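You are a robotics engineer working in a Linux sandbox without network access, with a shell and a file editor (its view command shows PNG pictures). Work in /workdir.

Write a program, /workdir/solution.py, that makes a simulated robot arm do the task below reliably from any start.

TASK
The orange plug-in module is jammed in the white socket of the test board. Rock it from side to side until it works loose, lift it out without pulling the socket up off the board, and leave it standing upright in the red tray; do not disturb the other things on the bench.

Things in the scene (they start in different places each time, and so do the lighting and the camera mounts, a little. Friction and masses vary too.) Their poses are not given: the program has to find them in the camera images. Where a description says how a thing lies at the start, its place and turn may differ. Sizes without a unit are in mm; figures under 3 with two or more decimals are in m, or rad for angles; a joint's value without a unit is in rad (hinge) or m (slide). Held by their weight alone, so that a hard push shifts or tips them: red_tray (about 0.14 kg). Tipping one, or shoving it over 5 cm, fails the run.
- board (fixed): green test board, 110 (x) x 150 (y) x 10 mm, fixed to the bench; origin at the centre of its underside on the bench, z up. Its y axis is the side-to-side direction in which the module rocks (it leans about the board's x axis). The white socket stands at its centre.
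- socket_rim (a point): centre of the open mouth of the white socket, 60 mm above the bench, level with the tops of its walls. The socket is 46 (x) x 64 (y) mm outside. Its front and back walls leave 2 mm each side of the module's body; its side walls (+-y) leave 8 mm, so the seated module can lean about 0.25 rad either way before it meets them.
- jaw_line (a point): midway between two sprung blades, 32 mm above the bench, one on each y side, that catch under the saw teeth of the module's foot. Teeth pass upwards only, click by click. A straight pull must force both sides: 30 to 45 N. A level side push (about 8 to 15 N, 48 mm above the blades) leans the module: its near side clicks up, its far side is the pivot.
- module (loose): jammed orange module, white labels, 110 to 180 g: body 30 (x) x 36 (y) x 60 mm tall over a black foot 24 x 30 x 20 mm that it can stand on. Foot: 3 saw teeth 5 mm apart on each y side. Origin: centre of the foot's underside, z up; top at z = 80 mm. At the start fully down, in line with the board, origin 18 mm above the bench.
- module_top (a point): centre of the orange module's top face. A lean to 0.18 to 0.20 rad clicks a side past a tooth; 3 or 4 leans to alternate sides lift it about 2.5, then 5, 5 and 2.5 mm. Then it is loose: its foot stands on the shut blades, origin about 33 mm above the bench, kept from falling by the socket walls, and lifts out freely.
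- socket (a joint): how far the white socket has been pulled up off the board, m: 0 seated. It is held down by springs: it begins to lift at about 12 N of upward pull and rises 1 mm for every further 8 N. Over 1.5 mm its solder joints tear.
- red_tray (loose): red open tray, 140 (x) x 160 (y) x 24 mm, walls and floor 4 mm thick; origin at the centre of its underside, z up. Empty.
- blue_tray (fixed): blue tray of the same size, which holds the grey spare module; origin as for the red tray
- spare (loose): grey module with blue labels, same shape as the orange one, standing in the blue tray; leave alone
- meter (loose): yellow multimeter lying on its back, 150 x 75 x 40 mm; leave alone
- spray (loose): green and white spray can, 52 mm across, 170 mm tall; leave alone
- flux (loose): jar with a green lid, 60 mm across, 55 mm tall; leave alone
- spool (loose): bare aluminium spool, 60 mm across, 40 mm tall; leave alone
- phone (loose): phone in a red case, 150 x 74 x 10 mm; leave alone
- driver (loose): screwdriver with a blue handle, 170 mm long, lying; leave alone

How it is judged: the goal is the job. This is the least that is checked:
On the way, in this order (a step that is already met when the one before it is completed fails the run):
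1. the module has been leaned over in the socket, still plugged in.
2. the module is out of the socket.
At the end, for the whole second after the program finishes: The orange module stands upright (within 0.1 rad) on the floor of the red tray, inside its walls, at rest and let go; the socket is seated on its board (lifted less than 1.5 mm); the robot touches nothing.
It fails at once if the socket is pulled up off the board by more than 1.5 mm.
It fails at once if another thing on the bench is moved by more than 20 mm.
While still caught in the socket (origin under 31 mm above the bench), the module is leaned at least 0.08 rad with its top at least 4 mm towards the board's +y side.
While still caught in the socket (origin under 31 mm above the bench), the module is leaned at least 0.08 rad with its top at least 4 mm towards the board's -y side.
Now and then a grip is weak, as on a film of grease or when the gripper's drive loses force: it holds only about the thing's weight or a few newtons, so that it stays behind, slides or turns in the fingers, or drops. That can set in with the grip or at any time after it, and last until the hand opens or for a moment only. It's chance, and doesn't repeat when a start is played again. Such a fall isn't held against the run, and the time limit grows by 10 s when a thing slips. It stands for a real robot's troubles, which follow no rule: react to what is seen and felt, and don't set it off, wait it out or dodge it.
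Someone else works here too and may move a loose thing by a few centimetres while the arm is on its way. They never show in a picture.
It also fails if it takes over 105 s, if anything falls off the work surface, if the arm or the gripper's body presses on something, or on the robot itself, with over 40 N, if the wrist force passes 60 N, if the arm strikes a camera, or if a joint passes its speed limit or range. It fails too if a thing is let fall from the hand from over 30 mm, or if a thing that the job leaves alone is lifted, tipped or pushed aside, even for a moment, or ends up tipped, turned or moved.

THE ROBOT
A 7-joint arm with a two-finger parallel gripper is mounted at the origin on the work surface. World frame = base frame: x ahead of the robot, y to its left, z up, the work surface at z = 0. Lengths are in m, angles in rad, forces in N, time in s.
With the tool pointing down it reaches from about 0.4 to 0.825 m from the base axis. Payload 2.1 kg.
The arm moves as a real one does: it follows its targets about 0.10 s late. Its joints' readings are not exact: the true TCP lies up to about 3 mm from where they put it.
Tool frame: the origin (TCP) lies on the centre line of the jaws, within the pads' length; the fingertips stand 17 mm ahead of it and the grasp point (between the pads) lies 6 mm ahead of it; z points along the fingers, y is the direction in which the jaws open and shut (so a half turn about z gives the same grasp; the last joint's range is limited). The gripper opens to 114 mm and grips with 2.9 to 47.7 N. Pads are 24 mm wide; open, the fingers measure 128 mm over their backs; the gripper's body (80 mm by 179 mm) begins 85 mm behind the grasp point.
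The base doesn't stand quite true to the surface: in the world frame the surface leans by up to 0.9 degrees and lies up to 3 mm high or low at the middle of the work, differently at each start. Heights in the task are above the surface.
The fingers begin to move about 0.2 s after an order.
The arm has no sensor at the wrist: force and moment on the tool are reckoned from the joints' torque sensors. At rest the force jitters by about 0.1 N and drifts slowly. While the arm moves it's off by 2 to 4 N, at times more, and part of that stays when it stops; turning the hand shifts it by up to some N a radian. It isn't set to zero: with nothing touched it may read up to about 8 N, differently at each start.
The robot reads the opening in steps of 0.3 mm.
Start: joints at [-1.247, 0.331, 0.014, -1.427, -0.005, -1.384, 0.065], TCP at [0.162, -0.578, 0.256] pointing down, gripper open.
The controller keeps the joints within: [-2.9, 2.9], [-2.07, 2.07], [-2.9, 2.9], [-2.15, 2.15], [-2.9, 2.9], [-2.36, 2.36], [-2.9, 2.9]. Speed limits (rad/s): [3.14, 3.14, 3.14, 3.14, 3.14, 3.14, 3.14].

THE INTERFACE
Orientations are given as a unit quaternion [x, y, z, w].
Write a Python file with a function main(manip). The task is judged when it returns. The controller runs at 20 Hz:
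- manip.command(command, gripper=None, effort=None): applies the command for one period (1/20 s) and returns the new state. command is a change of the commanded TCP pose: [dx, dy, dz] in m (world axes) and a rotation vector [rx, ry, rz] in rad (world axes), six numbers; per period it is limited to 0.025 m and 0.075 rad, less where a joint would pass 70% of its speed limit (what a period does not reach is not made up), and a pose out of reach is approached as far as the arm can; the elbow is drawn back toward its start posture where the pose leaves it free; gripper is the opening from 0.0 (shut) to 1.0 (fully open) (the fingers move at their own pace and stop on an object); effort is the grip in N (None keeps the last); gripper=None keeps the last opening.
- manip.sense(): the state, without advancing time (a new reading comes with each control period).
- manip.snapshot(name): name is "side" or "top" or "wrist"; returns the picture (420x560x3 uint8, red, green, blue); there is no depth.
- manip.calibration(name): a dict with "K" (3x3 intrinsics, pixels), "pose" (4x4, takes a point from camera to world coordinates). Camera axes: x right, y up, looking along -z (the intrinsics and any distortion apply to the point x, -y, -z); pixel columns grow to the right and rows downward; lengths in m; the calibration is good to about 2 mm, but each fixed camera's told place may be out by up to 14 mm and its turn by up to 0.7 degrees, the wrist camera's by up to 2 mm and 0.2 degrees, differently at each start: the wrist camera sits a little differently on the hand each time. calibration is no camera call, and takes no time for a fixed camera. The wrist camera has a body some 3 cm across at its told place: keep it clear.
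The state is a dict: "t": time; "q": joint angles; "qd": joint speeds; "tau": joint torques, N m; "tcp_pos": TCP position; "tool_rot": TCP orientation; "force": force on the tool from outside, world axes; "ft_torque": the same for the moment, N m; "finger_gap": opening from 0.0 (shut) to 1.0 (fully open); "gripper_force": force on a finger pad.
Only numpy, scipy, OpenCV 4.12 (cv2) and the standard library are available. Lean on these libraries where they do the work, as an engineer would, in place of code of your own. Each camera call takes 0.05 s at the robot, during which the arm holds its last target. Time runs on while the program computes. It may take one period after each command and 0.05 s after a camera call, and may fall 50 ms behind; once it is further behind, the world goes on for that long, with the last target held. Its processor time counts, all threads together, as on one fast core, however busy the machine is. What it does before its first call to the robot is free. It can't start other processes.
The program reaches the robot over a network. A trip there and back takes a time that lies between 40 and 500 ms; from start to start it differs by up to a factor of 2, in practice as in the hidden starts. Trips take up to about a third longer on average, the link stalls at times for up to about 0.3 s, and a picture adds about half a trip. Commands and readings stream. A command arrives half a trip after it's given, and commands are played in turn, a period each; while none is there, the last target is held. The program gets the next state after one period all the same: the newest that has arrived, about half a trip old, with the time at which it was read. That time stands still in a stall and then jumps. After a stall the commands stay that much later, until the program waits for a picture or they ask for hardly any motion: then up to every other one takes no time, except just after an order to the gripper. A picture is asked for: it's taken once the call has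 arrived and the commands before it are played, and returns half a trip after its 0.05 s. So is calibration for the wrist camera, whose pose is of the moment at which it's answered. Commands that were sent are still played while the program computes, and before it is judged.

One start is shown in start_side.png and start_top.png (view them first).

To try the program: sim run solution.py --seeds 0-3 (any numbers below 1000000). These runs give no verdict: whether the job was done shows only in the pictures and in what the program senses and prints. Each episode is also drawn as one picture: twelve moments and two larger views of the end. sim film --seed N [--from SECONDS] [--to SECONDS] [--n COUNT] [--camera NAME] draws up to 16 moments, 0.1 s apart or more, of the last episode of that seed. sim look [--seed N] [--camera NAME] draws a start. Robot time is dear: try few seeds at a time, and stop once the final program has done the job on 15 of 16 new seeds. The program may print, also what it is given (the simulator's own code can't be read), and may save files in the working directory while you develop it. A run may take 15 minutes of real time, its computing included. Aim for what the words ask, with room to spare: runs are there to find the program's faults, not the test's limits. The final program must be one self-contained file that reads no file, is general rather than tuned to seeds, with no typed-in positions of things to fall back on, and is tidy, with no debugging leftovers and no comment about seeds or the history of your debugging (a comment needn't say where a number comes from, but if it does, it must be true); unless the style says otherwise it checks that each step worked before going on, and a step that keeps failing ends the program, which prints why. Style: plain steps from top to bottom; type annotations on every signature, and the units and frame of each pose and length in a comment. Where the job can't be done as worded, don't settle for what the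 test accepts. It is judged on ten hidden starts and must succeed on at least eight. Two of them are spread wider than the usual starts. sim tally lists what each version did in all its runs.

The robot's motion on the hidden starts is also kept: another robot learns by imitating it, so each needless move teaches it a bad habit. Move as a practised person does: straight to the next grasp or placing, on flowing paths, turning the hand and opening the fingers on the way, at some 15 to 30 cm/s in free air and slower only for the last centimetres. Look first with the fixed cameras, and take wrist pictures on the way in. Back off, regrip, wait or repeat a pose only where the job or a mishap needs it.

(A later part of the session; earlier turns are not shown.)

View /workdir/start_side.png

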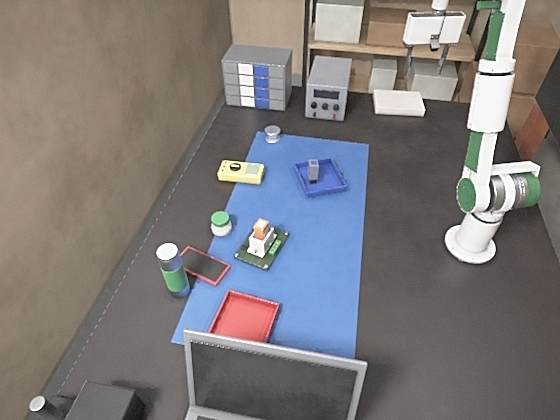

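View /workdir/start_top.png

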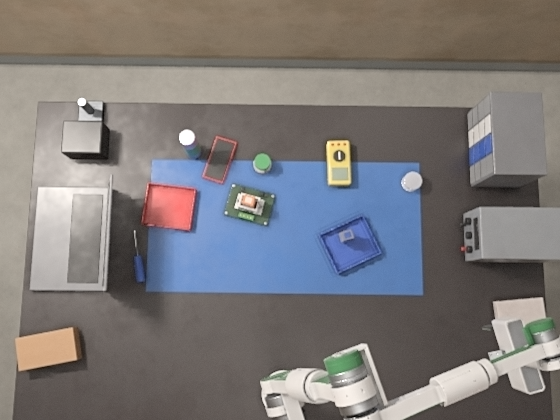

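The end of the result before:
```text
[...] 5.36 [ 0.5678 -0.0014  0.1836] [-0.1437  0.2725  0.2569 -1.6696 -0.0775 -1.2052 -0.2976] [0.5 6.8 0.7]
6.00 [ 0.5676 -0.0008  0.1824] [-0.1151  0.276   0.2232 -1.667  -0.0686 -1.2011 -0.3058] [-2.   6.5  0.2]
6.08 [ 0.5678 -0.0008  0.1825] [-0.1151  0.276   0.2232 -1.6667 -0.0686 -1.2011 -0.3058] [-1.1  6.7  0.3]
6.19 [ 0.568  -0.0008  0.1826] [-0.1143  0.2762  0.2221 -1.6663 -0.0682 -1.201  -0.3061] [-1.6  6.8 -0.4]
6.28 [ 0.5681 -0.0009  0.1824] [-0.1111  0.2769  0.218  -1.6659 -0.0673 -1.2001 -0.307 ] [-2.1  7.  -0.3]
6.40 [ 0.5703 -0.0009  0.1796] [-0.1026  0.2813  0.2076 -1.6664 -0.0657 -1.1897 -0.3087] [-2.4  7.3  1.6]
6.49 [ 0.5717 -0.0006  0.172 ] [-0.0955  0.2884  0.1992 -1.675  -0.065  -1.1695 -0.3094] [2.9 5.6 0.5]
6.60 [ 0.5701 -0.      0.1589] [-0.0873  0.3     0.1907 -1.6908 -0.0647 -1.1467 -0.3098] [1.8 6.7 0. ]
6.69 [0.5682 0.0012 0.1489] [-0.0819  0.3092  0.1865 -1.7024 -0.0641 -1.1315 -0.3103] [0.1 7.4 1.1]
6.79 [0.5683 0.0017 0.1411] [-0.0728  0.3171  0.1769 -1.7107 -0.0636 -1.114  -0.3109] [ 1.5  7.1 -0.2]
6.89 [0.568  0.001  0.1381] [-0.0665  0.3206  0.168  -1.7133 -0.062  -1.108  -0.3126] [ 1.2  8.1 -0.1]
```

```bash
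cd /workdir; cat > p2.py <<'E'
import numpy as np, pickle, cv2
from scipy.spatial.transform import Rotation as Rot
from scipy.optimize import least_squares
E
sed -n '/^def ray/,/^def down/p' p1.py >> p2.py
cat >> p2.py <<'E'
def proj(cal,P):
    T=cal['pose'];c=(np.atleast_2d(P)-T[:3,3])@T[:3,:3]*[1,-1,-1]
    return (c/c[:,2:]@cal['K'].T)[:,:2]
def label(img):
    f=img.astype(np.float32)
    o=(f[...,0]-f[...,2])/(f[...,0]+f[...,2]+10)
    cs,hi=cv2.findContours((o>.15).astype(np.uint8),cv2.RETR_CCOMP,cv2.CHAIN_APPROX_NONE)
    c=max([c for c,h in zip(cs,hi[0]) if h[3]>=0 and cv2.contourArea(c)<3000 and abs(c[:,0,0].mean()-290)<50],key=cv2.contourArea)
    M=cv2.moments(c); return np.array([M['m10'],M['m01']])/M['m00']
def fine(img,cal,yaw):
    l=label(img); p=onplane(cal,l,.098)[0]
    n,_,st,ce=cv2.connectedComponentsWithStats((img[...,0]>115).astype(np.uint8))
    S=np.array([c for c,s in zip(ce,st) if 25<s[4]<130 and abs(s[2]-s[3])<3 and s[4]>.6*s[2]*s[3]])
    M=np.array([[.047*i,.067*j,.014] for i in(1,-1) for j in (1,-1)]+[[0,0,.098]])
    f=lambda x:proj(cal,Rot.from_euler('z',x[3]).apply(M)+x[:3])
    x=np.r_[p[:2],0,yaw];U=f(x);idx=[4];obs=[l]
    for i in range(4):
        d=np.linalg.norm(S-U[i],axis=1)
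        if d.min()<15: idx.append(i);obs.append(S[d.argmin()])
    r=least_squares(lambda x:(f(x)[idx]-obs).ravel(),x);print('fine',r.x,r.fun);return r.x
def main(m):
    np.set_printoptions(precision=4,suppress=True)
    D={'pics':[],'log':[]}
    wc=m.calibration('wrist');s=m.sense()
    def H(s):
        T=np.eye(4);T[:3,:3]=Rot.from_quat(s['tool_rot']).as_matrix();T[:3,3]=s['tcp_pos'];return T
    mount=np.linalg.inv(H(s))@wc['pose']
    def pic(n):
        im=m.snapshot(n);s=m.sense();c=m.calibration(n) if n!='wrist' else dict(K=wc['K'],pose=H(s)@mount);D['pics'].append((n,im,c,s));return im,c
    P=[s['tcp_pos'].copy(),Rot.from_quat(s['tool_rot'])]
    def go(p,R,T,hold=6,lin=False,stop=None,tag='',**k):
        p0,R0=P; w=(R*R0.inv()).as_rotvec(); n=int(T*20); u0=0;p=np.array(p)
        for i in range(1,n+hold+1):
            u=min(i/n,1)
            if not lin:u=u**3*(10-15*u+6*u*u)
            s=m.command(np.r_[(p-p0)*(u-u0),w*(u-u0)],**k);u0=u;P[0]=p0+(p-p0)*u;D['log'].append(dict(s,cmd=P[0],tag=tag))
            if stop and stop(s):break
        P[1]=R
    b,t=coarse(*pic('top'))
    go([b[0]-.01,b[1],.22],down(b[4]),3,gripper=.7)
    x=fine(*pic('wrist'),b[4]); D['board']=x
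    Rb=Rot.from_euler('z',x[3]);B=lambda v:Rb.apply(v)+x[:3];R=down(x[3])
    go(B([0,0,.14]),R,.8,hold=10,gripper=.052/.114,effort=45);pic('wrist')
    off=P[0]-m.sense()['tcp_pos'];print('off',off);P[0]=P[0]-off
    z=.084+.017
    go(B([0,0,z]),R,.8,hold=10);pic('wrist')
    f0=m.sense()['force'];D['f0']=f0
    for k,sg in enumerate((1,-1,1,-1)):
        z+=.004
        go(B([0,sg*.032,z]),R,4 if k==0 else 6,hold=0,lin=True,tag=f'push{k}',stop=lambda s:np.linalg.norm(s['force']-f0)>24)
        go(P[0],R,.2,tag='hold');pic('wrist')
        go(B([0,sg*.008,z]),R,.7,tag='back');pic('wrist')
    go(B([0,0,z]),R,.7,tag='mid');pic('wrist')
    go(P[0],R,1,tag='grip',gripper=0,effort=5);pic('wrist')
    f1=m.sense()['force']
    go(P[0]+[0,0,.04],R,4,lin=True,tag='lift',stop=lambda s:s['force'][2]-f1[2]<-10);pic('wrist')
    pickle.dump(D,open('d/p2_%d.pkl'%int(b[0]*1e4),'wb'))
E
cat > plot.py <<'E'
import cv2,numpy as np,pickle,sys
from scipy.spatial.transform import Rotation as Rot
def plot(t,panels,fn,W=1800,Hh=260,marks=()):
    out=[]
    for name,Y in panels:
        im=np.full((Hh,W,3),255,np.uint8);Y=np.array(Y);lo,hi=Y.min(),Y.max();hi+=1e-6
        X=lambda t_:(50+(np.array(t_)-t[0])/(t[-1]-t[0])*(W-60)).astype(int);V=lambda y:(Hh-15-(np.array(y)-lo)/(hi-lo)*(Hh-30)).astype(int)
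        st=min([s for s in(.1,.5,1,2,5,10,20,50,100,200) if (hi-lo)/s<12])
        for g in np.arange(np.ceil(lo/st)*st,hi,st): cv2.line(im,(50,int(V(g))),(W,int(V(g))),(220,)*3);cv2.putText(im,'%g'%round(g,2),(2,int(V(g))+4),0,.4,(0,0,0))
        for g in np.arange(np.ceil(t[0]),t[-1]): cv2.line(im,(int(X(g)),0),(int(X(g)),Hh),(220,)*3);cv2.putText(im,'%d'%g,(int(X(g)),Hh-2),0,.4,(0,0,0))
        for y,c in zip(Y,[(0,0,255),(0,150,0),(255,0,0),(0,0,0)]): cv2.polylines(im,[np.c_[X(t),V(y)].astype(np.int32)],False,c,1,cv2.LINE_AA)
        cv2.putText(im,name,(60,14),0,.5,(0,0,0));out.append(im)
    cv2.imwrite(fn,np.vstack(out))
if __name__=='__main__':
    D=pickle.load(open(sys.argv[1],'rb'));x=D['board'];Ri=Rot.from_euler('z',-x[3])
    t0=float(sys.argv[2]);t1=float(sys.argv[3]) if len(sys.argv)>3 else 999
    L=[s for s in D['log'] if t0<s['t']<t1];t=np.array([s['t'] for s in L])
    p=Ri.apply([s['tcp_pos']-x[:3] for s in L])*1e3;c=Ri.apply([s['cmd']-x[:3] for s in L])*1e3;f=Ri.apply([s['force']-D['f0'] for s in L])
    plot(t,[('y read, cmd, x read',[p[:,1],c[:,1],p[:,0]]),('z read cmd',[p[:,2],c[:,2]]),('force xyz',f.T),('gap, gf',[[s['finger_gap']*114-36 for s in L],[s['gripper_force'] for s in L]])],'z.png')
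    W=[w[1][140:360,170:410] for w in D['pics'] if w[0]=='wrist'];W+=[W[0]*0]*(-len(W)%5)
    cv2.imwrite('z2.png',cv2.resize(np.vstack([np.hstack(W[i:i+5]) for i in range(0,len(W),5)])[...,::-1],None,fx=1.5,fy=1.5))
E
sim run p2.py --seeds 0; python3 plot.py d/p2_58*.pkl 6
```

View /workdir/z.png

View /workdir/z2.png

```text
seed 0: ran (43.41 s)
  peaks (forces smoothed over 0.04 s; joint_speed as a share of its limit): {'wrist_N': 20.53, 'joint_speed': 0.2}
  printed:
    fine [ 0.5834 -0.033   0.0043 -0.4683] [-0.8033  0.2555  0.1446 -0.122   0.049  -0.0551  0.4494 -0.3001  0.4032
      0.1508]
    off [ 0.0041  0.0024 -0.0041]
seed 0 drawn, picture: /workdir/pics/film_4_0.png
1 run
```

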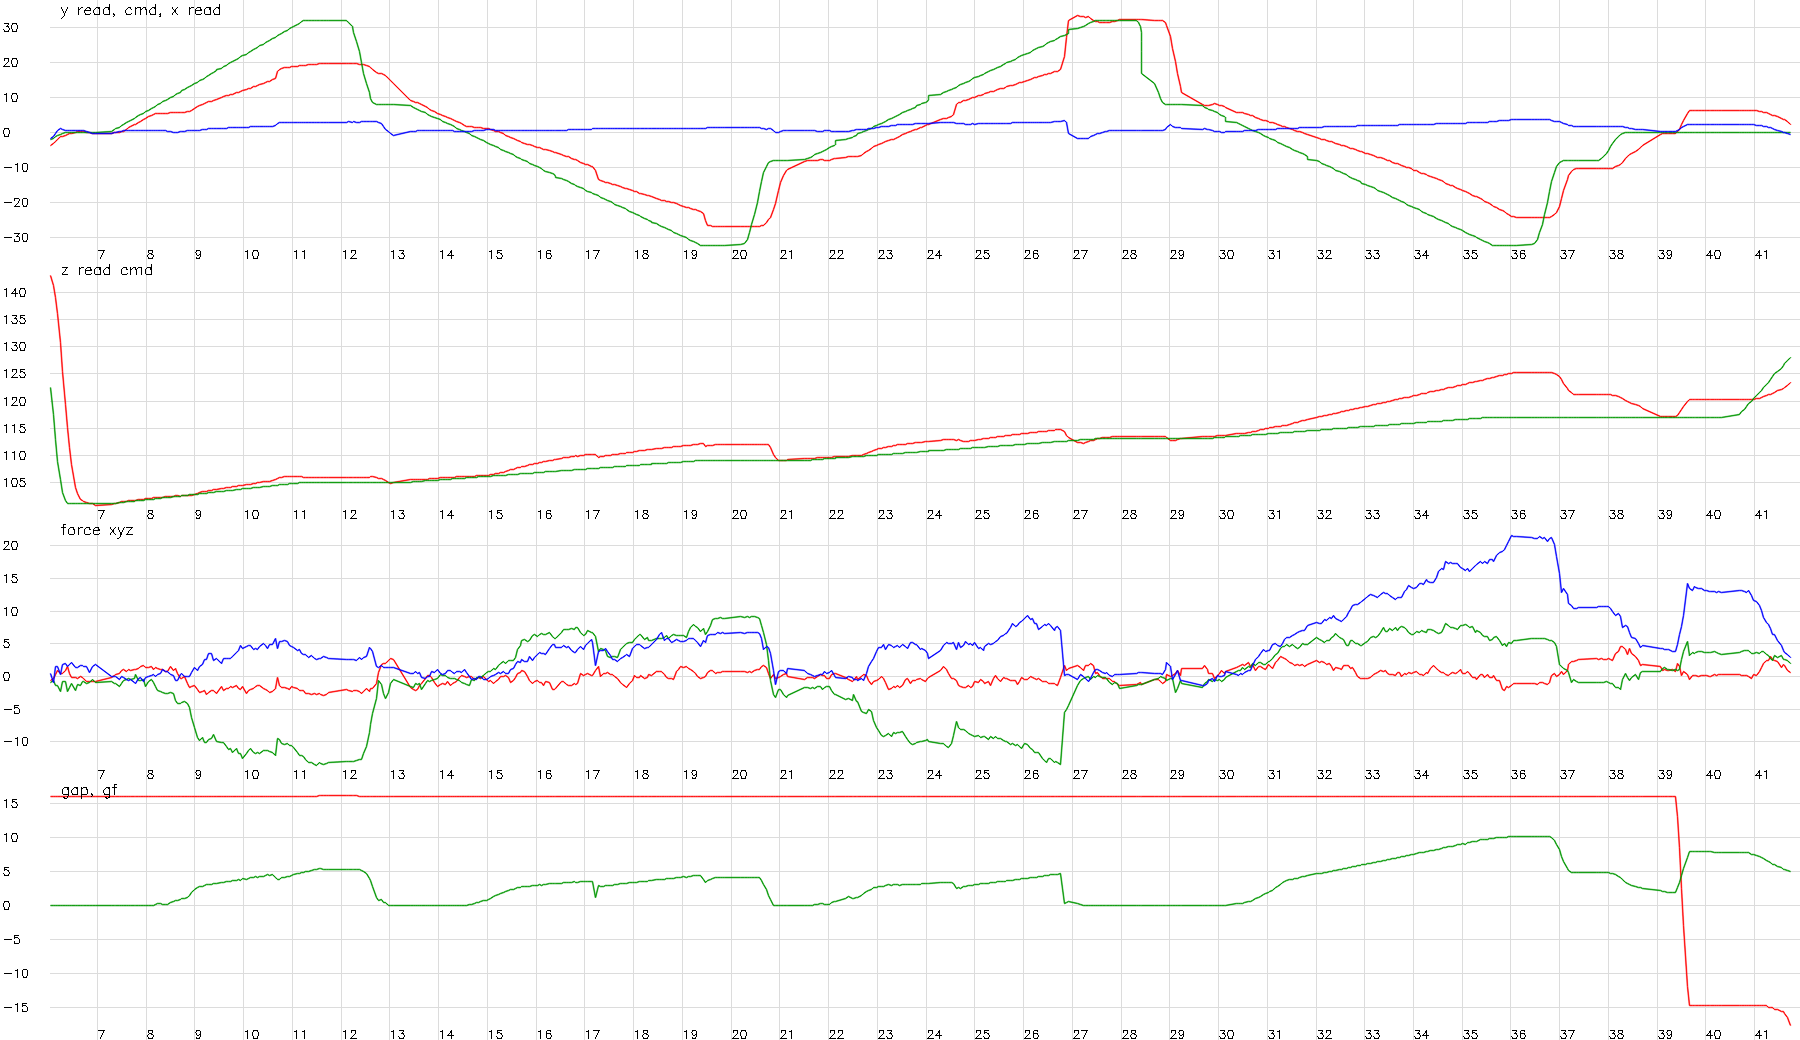

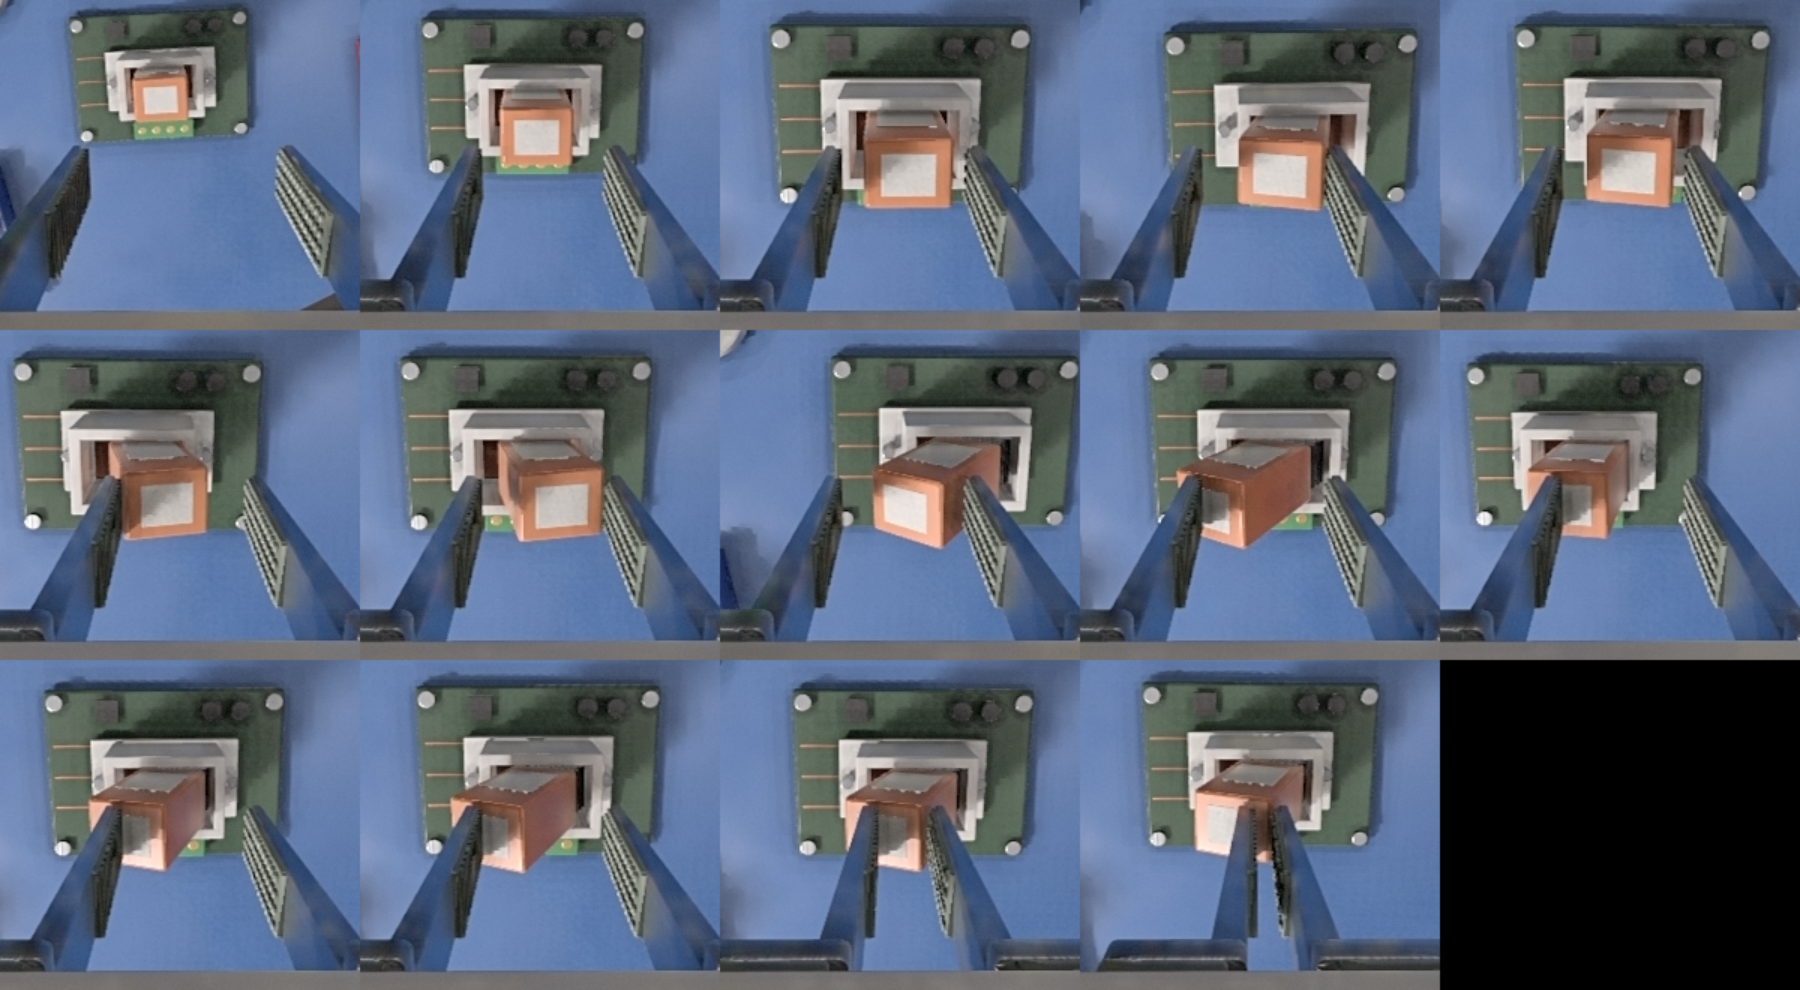

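```bash
cd /workdir; python3 - <<'E'
s=open('p2.py').read()
i=s.index("    z=.084+.017");
s=s[:i]+'''    z=.073+.017
    go(B([0,0,z]),R,.8,hold=10);pic('wrist')
    f0=m.sense()['force'];D['f0']=f0;D['m0']=m.sense()['ft_torque']
    go(P[0],R,.7,tag='grip',gripper=0,effort=45);pic('wrist')
    th,rise=0,0;bad=False
    for th1,r1,T in ((.23,.0035,1.5),(-.23,.0085,2.5),(.23,.0135,2.5),(-.08,.017,2),(0,.018,.6),(0,.04,2.5)):
        n=int(T*20)
        for i in range(1,n+1):
            u=.5-.5*np.cos(np.pi*i/n);a=th+(th1-th)*u;r=rise+(r1-rise)*u
            L=Rot.from_rotvec(Rb.apply([-a,0,0]))
            go(B([0,0,.032])+L.apply([0,0,z-.032+r]),L*R,.051,hold=0,lin=True)
            D['log'][-1]['th']=a
            if m.sense()['force'][2]-f0[2]<-13: bad=True;break
        th,rise=th1,r1
        go(P[0],P[1],.2,hold=2);pic('wrist')
        if bad:print('pull');break
    pickle.dump(D,open('d/p3_%d.pkl'%int(b[0]*1e4),'wb'))
'''
open('p3.py','w').write(s)
s=open('plot.py').read()
s=s.replace("('force xyz',f.T)","('force xyz',f.T),('lean read,cmd',[[Ri.apply(-Rot.from_quat(s['tool_rot']).as_matrix()[:,2])[1] for s in L],[s.get('th',0) for s in L]]),('moment',Ri.apply([s['ft_torque']-D['m0'] for s in L]).T)").replace("s['gripper_force'] for","s['gripper_force']/10 for").replace("Hh=260","Hh=210")
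open('plot.py','w').write(s)
E
sim run p3.py --seeds 0; python3 plot.py d/p3_58*.pkl 6.5
```

View /workdir/z.png

View /workdir/z2.png

```text
seed 0: ran (25.22 s)
  peaks (forces smoothed over 0.04 s; joint_speed as a share of its limit): {'wrist_N': 12.44, 'joint_speed': 0.24}
  printed:
    fine [ 0.5834 -0.033   0.0043 -0.4683] [-0.8033  0.2555  0.1446 -0.122   0.049  -0.0551  0.4494 -0.3001  0.4032
      0.1508]
    off [ 0.0041  0.0024 -0.0041]
seed 0 drawn, picture: /workdir/pics/film_5_0.png
1 run
```

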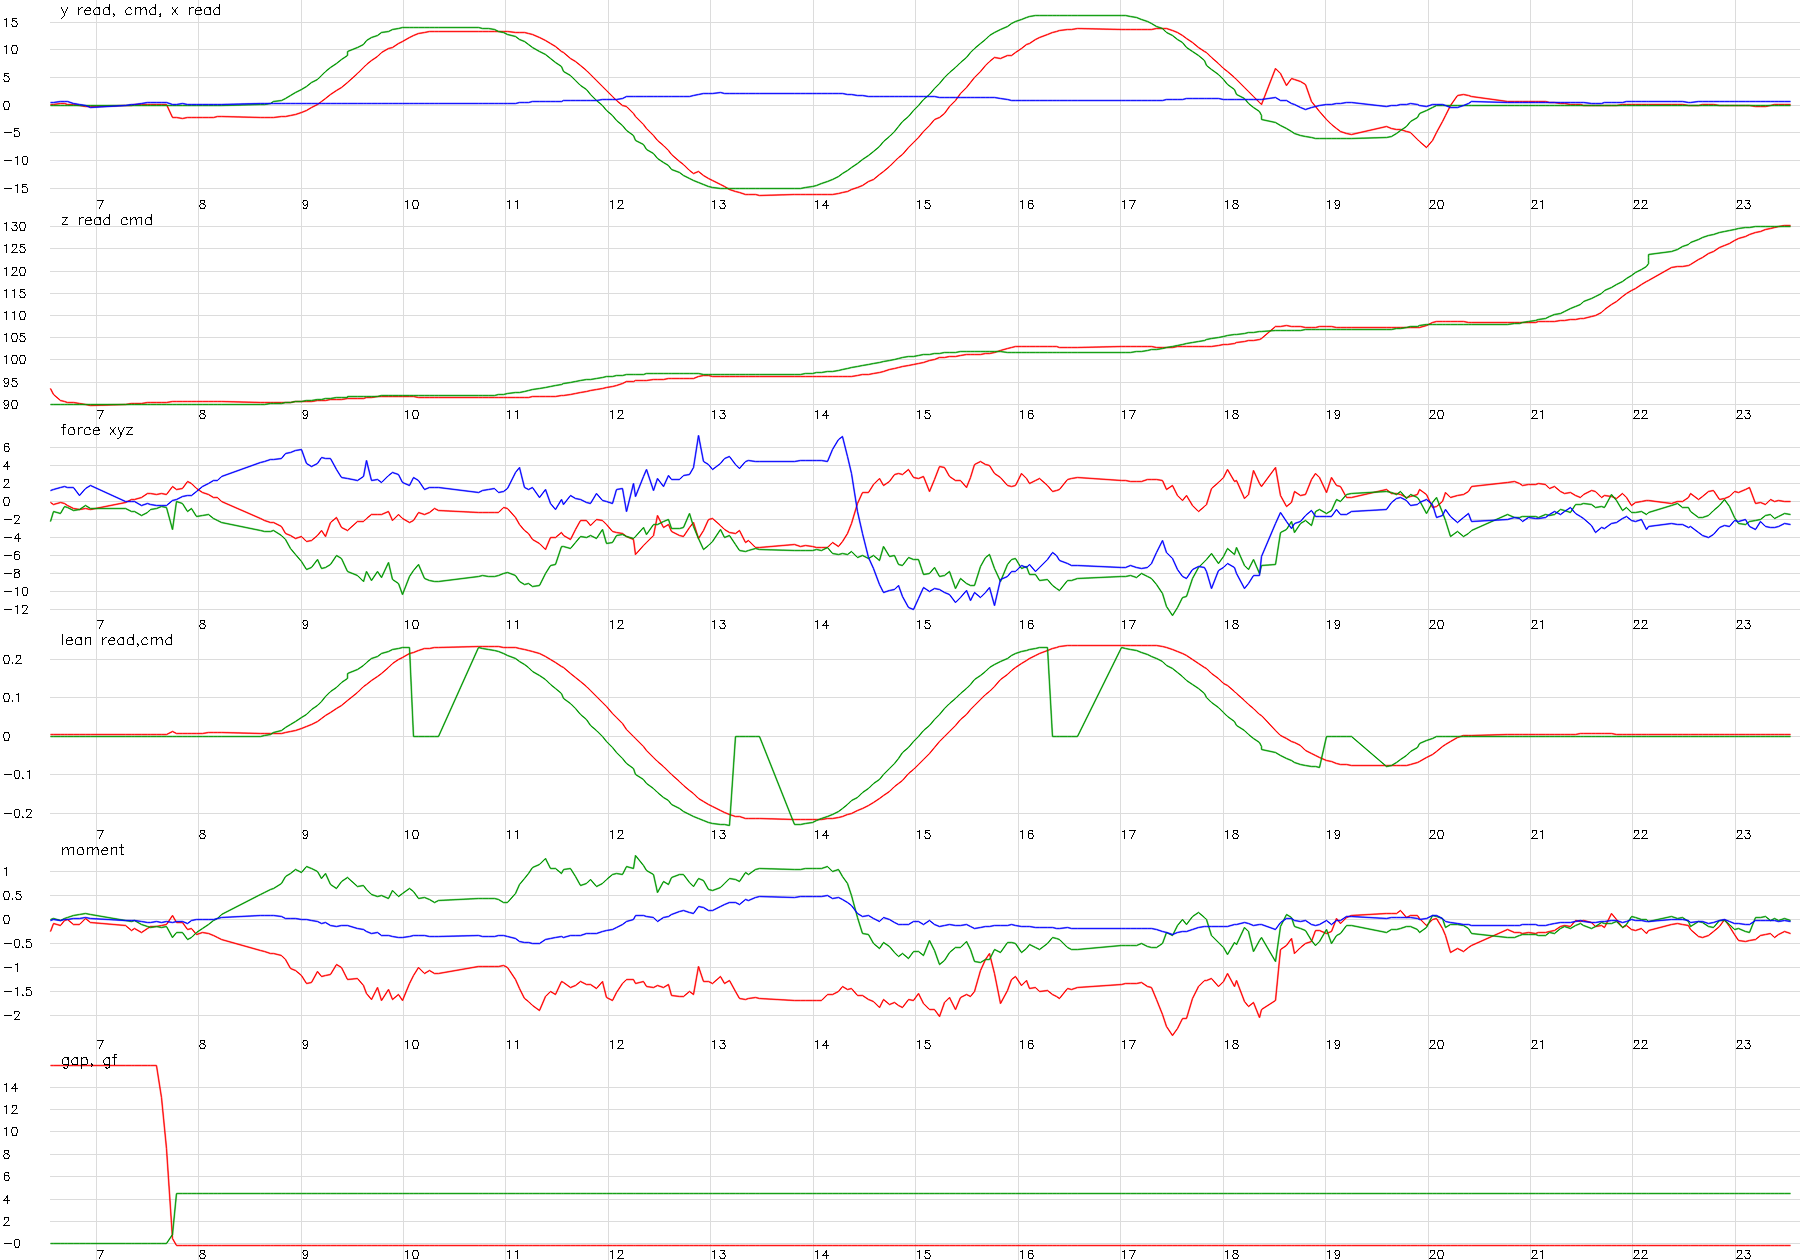

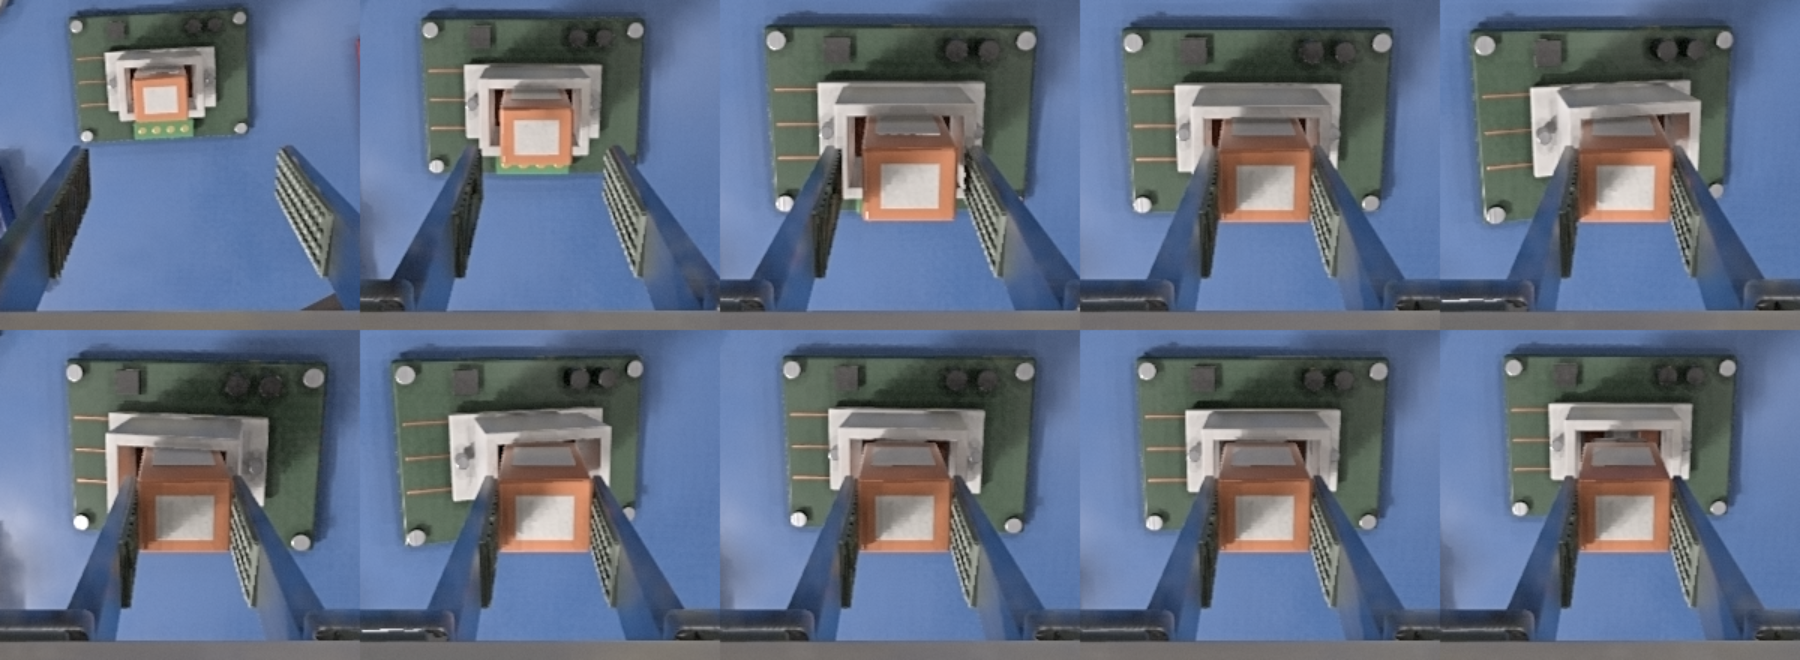

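```bash
cd /workdir; mkdir -p tops; for s in $(seq 6 45); do f=$(sim look --seed $s --camera top | sed 's/picture: //'); mv $f tops/$s.png; done; for s in 0 1 2 3 4 5; do cp pics/look_$((2*s+1)).png tops/$s.png; done; python3 -c "
import cv2,numpy as np
T=[]
for s in range(6,46):
  i=cv2.imread(f'tops/{s}.png')[100:320,70:470].copy();cv2.putText(i,str(s),(5,15),0,.5,(0,255,255));T.append(i)
cv2.imwrite('z.png',np.vstack([np.hstack(T[i:i+5]) for i in range(0,40,5)]))"
```

View /workdir/z.png

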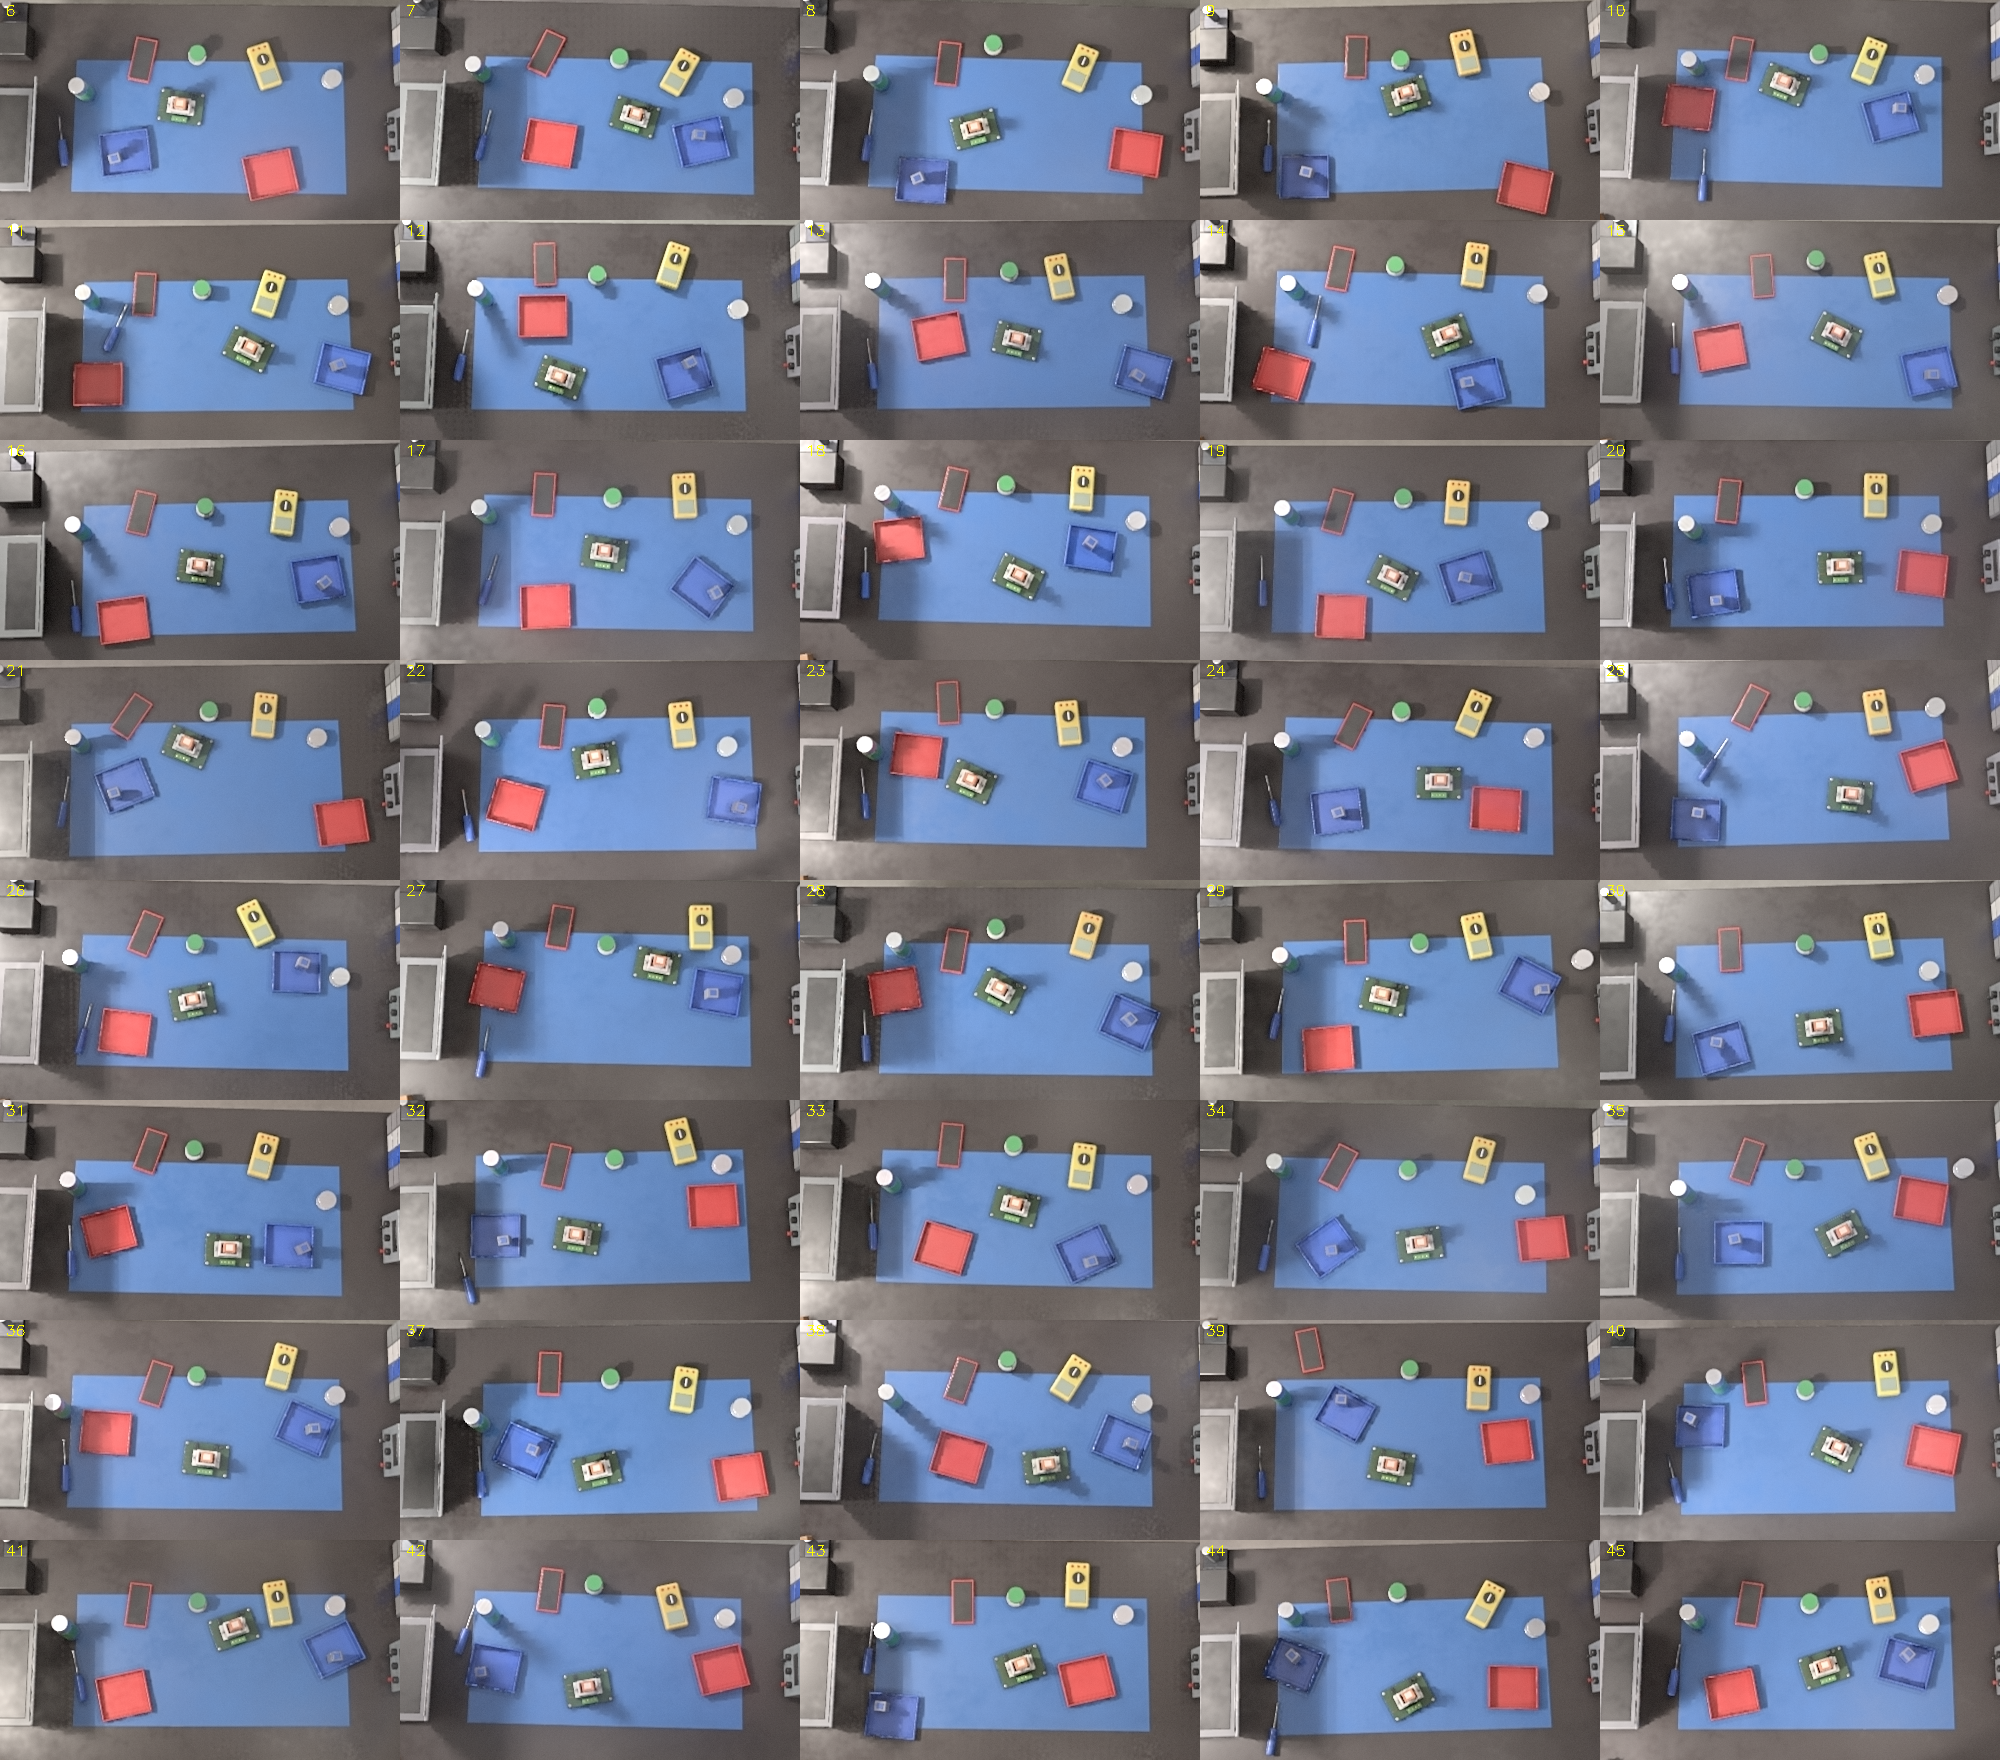

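```bash
cd /workdir; python3 -c "
import cv2,numpy as np,pickle
D=pickle.load(open('d/p1_5703.pkl','rb'));E=pickle.load(open('d/p1_5865.pkl','rb'))
t=E['pics'][0][1];s=E['pics'][1][1]
cv2.imwrite('z.png',np.hstack([cv2.resize(t[160:310,10:160],None,fx=5,fy=5,interpolation=2),cv2.resize(s[270:420,170:400],None,fx=5,fy=5,interpolation=2)])[...,::-1])
cv2.imwrite('z2.png',np.hstack([D['pics'][-3][1],D['pics'][-2][1],D['pics'][-1][1]])[...,::-1])
"
```

View /workdir/z.png

View /workdir/z2.png

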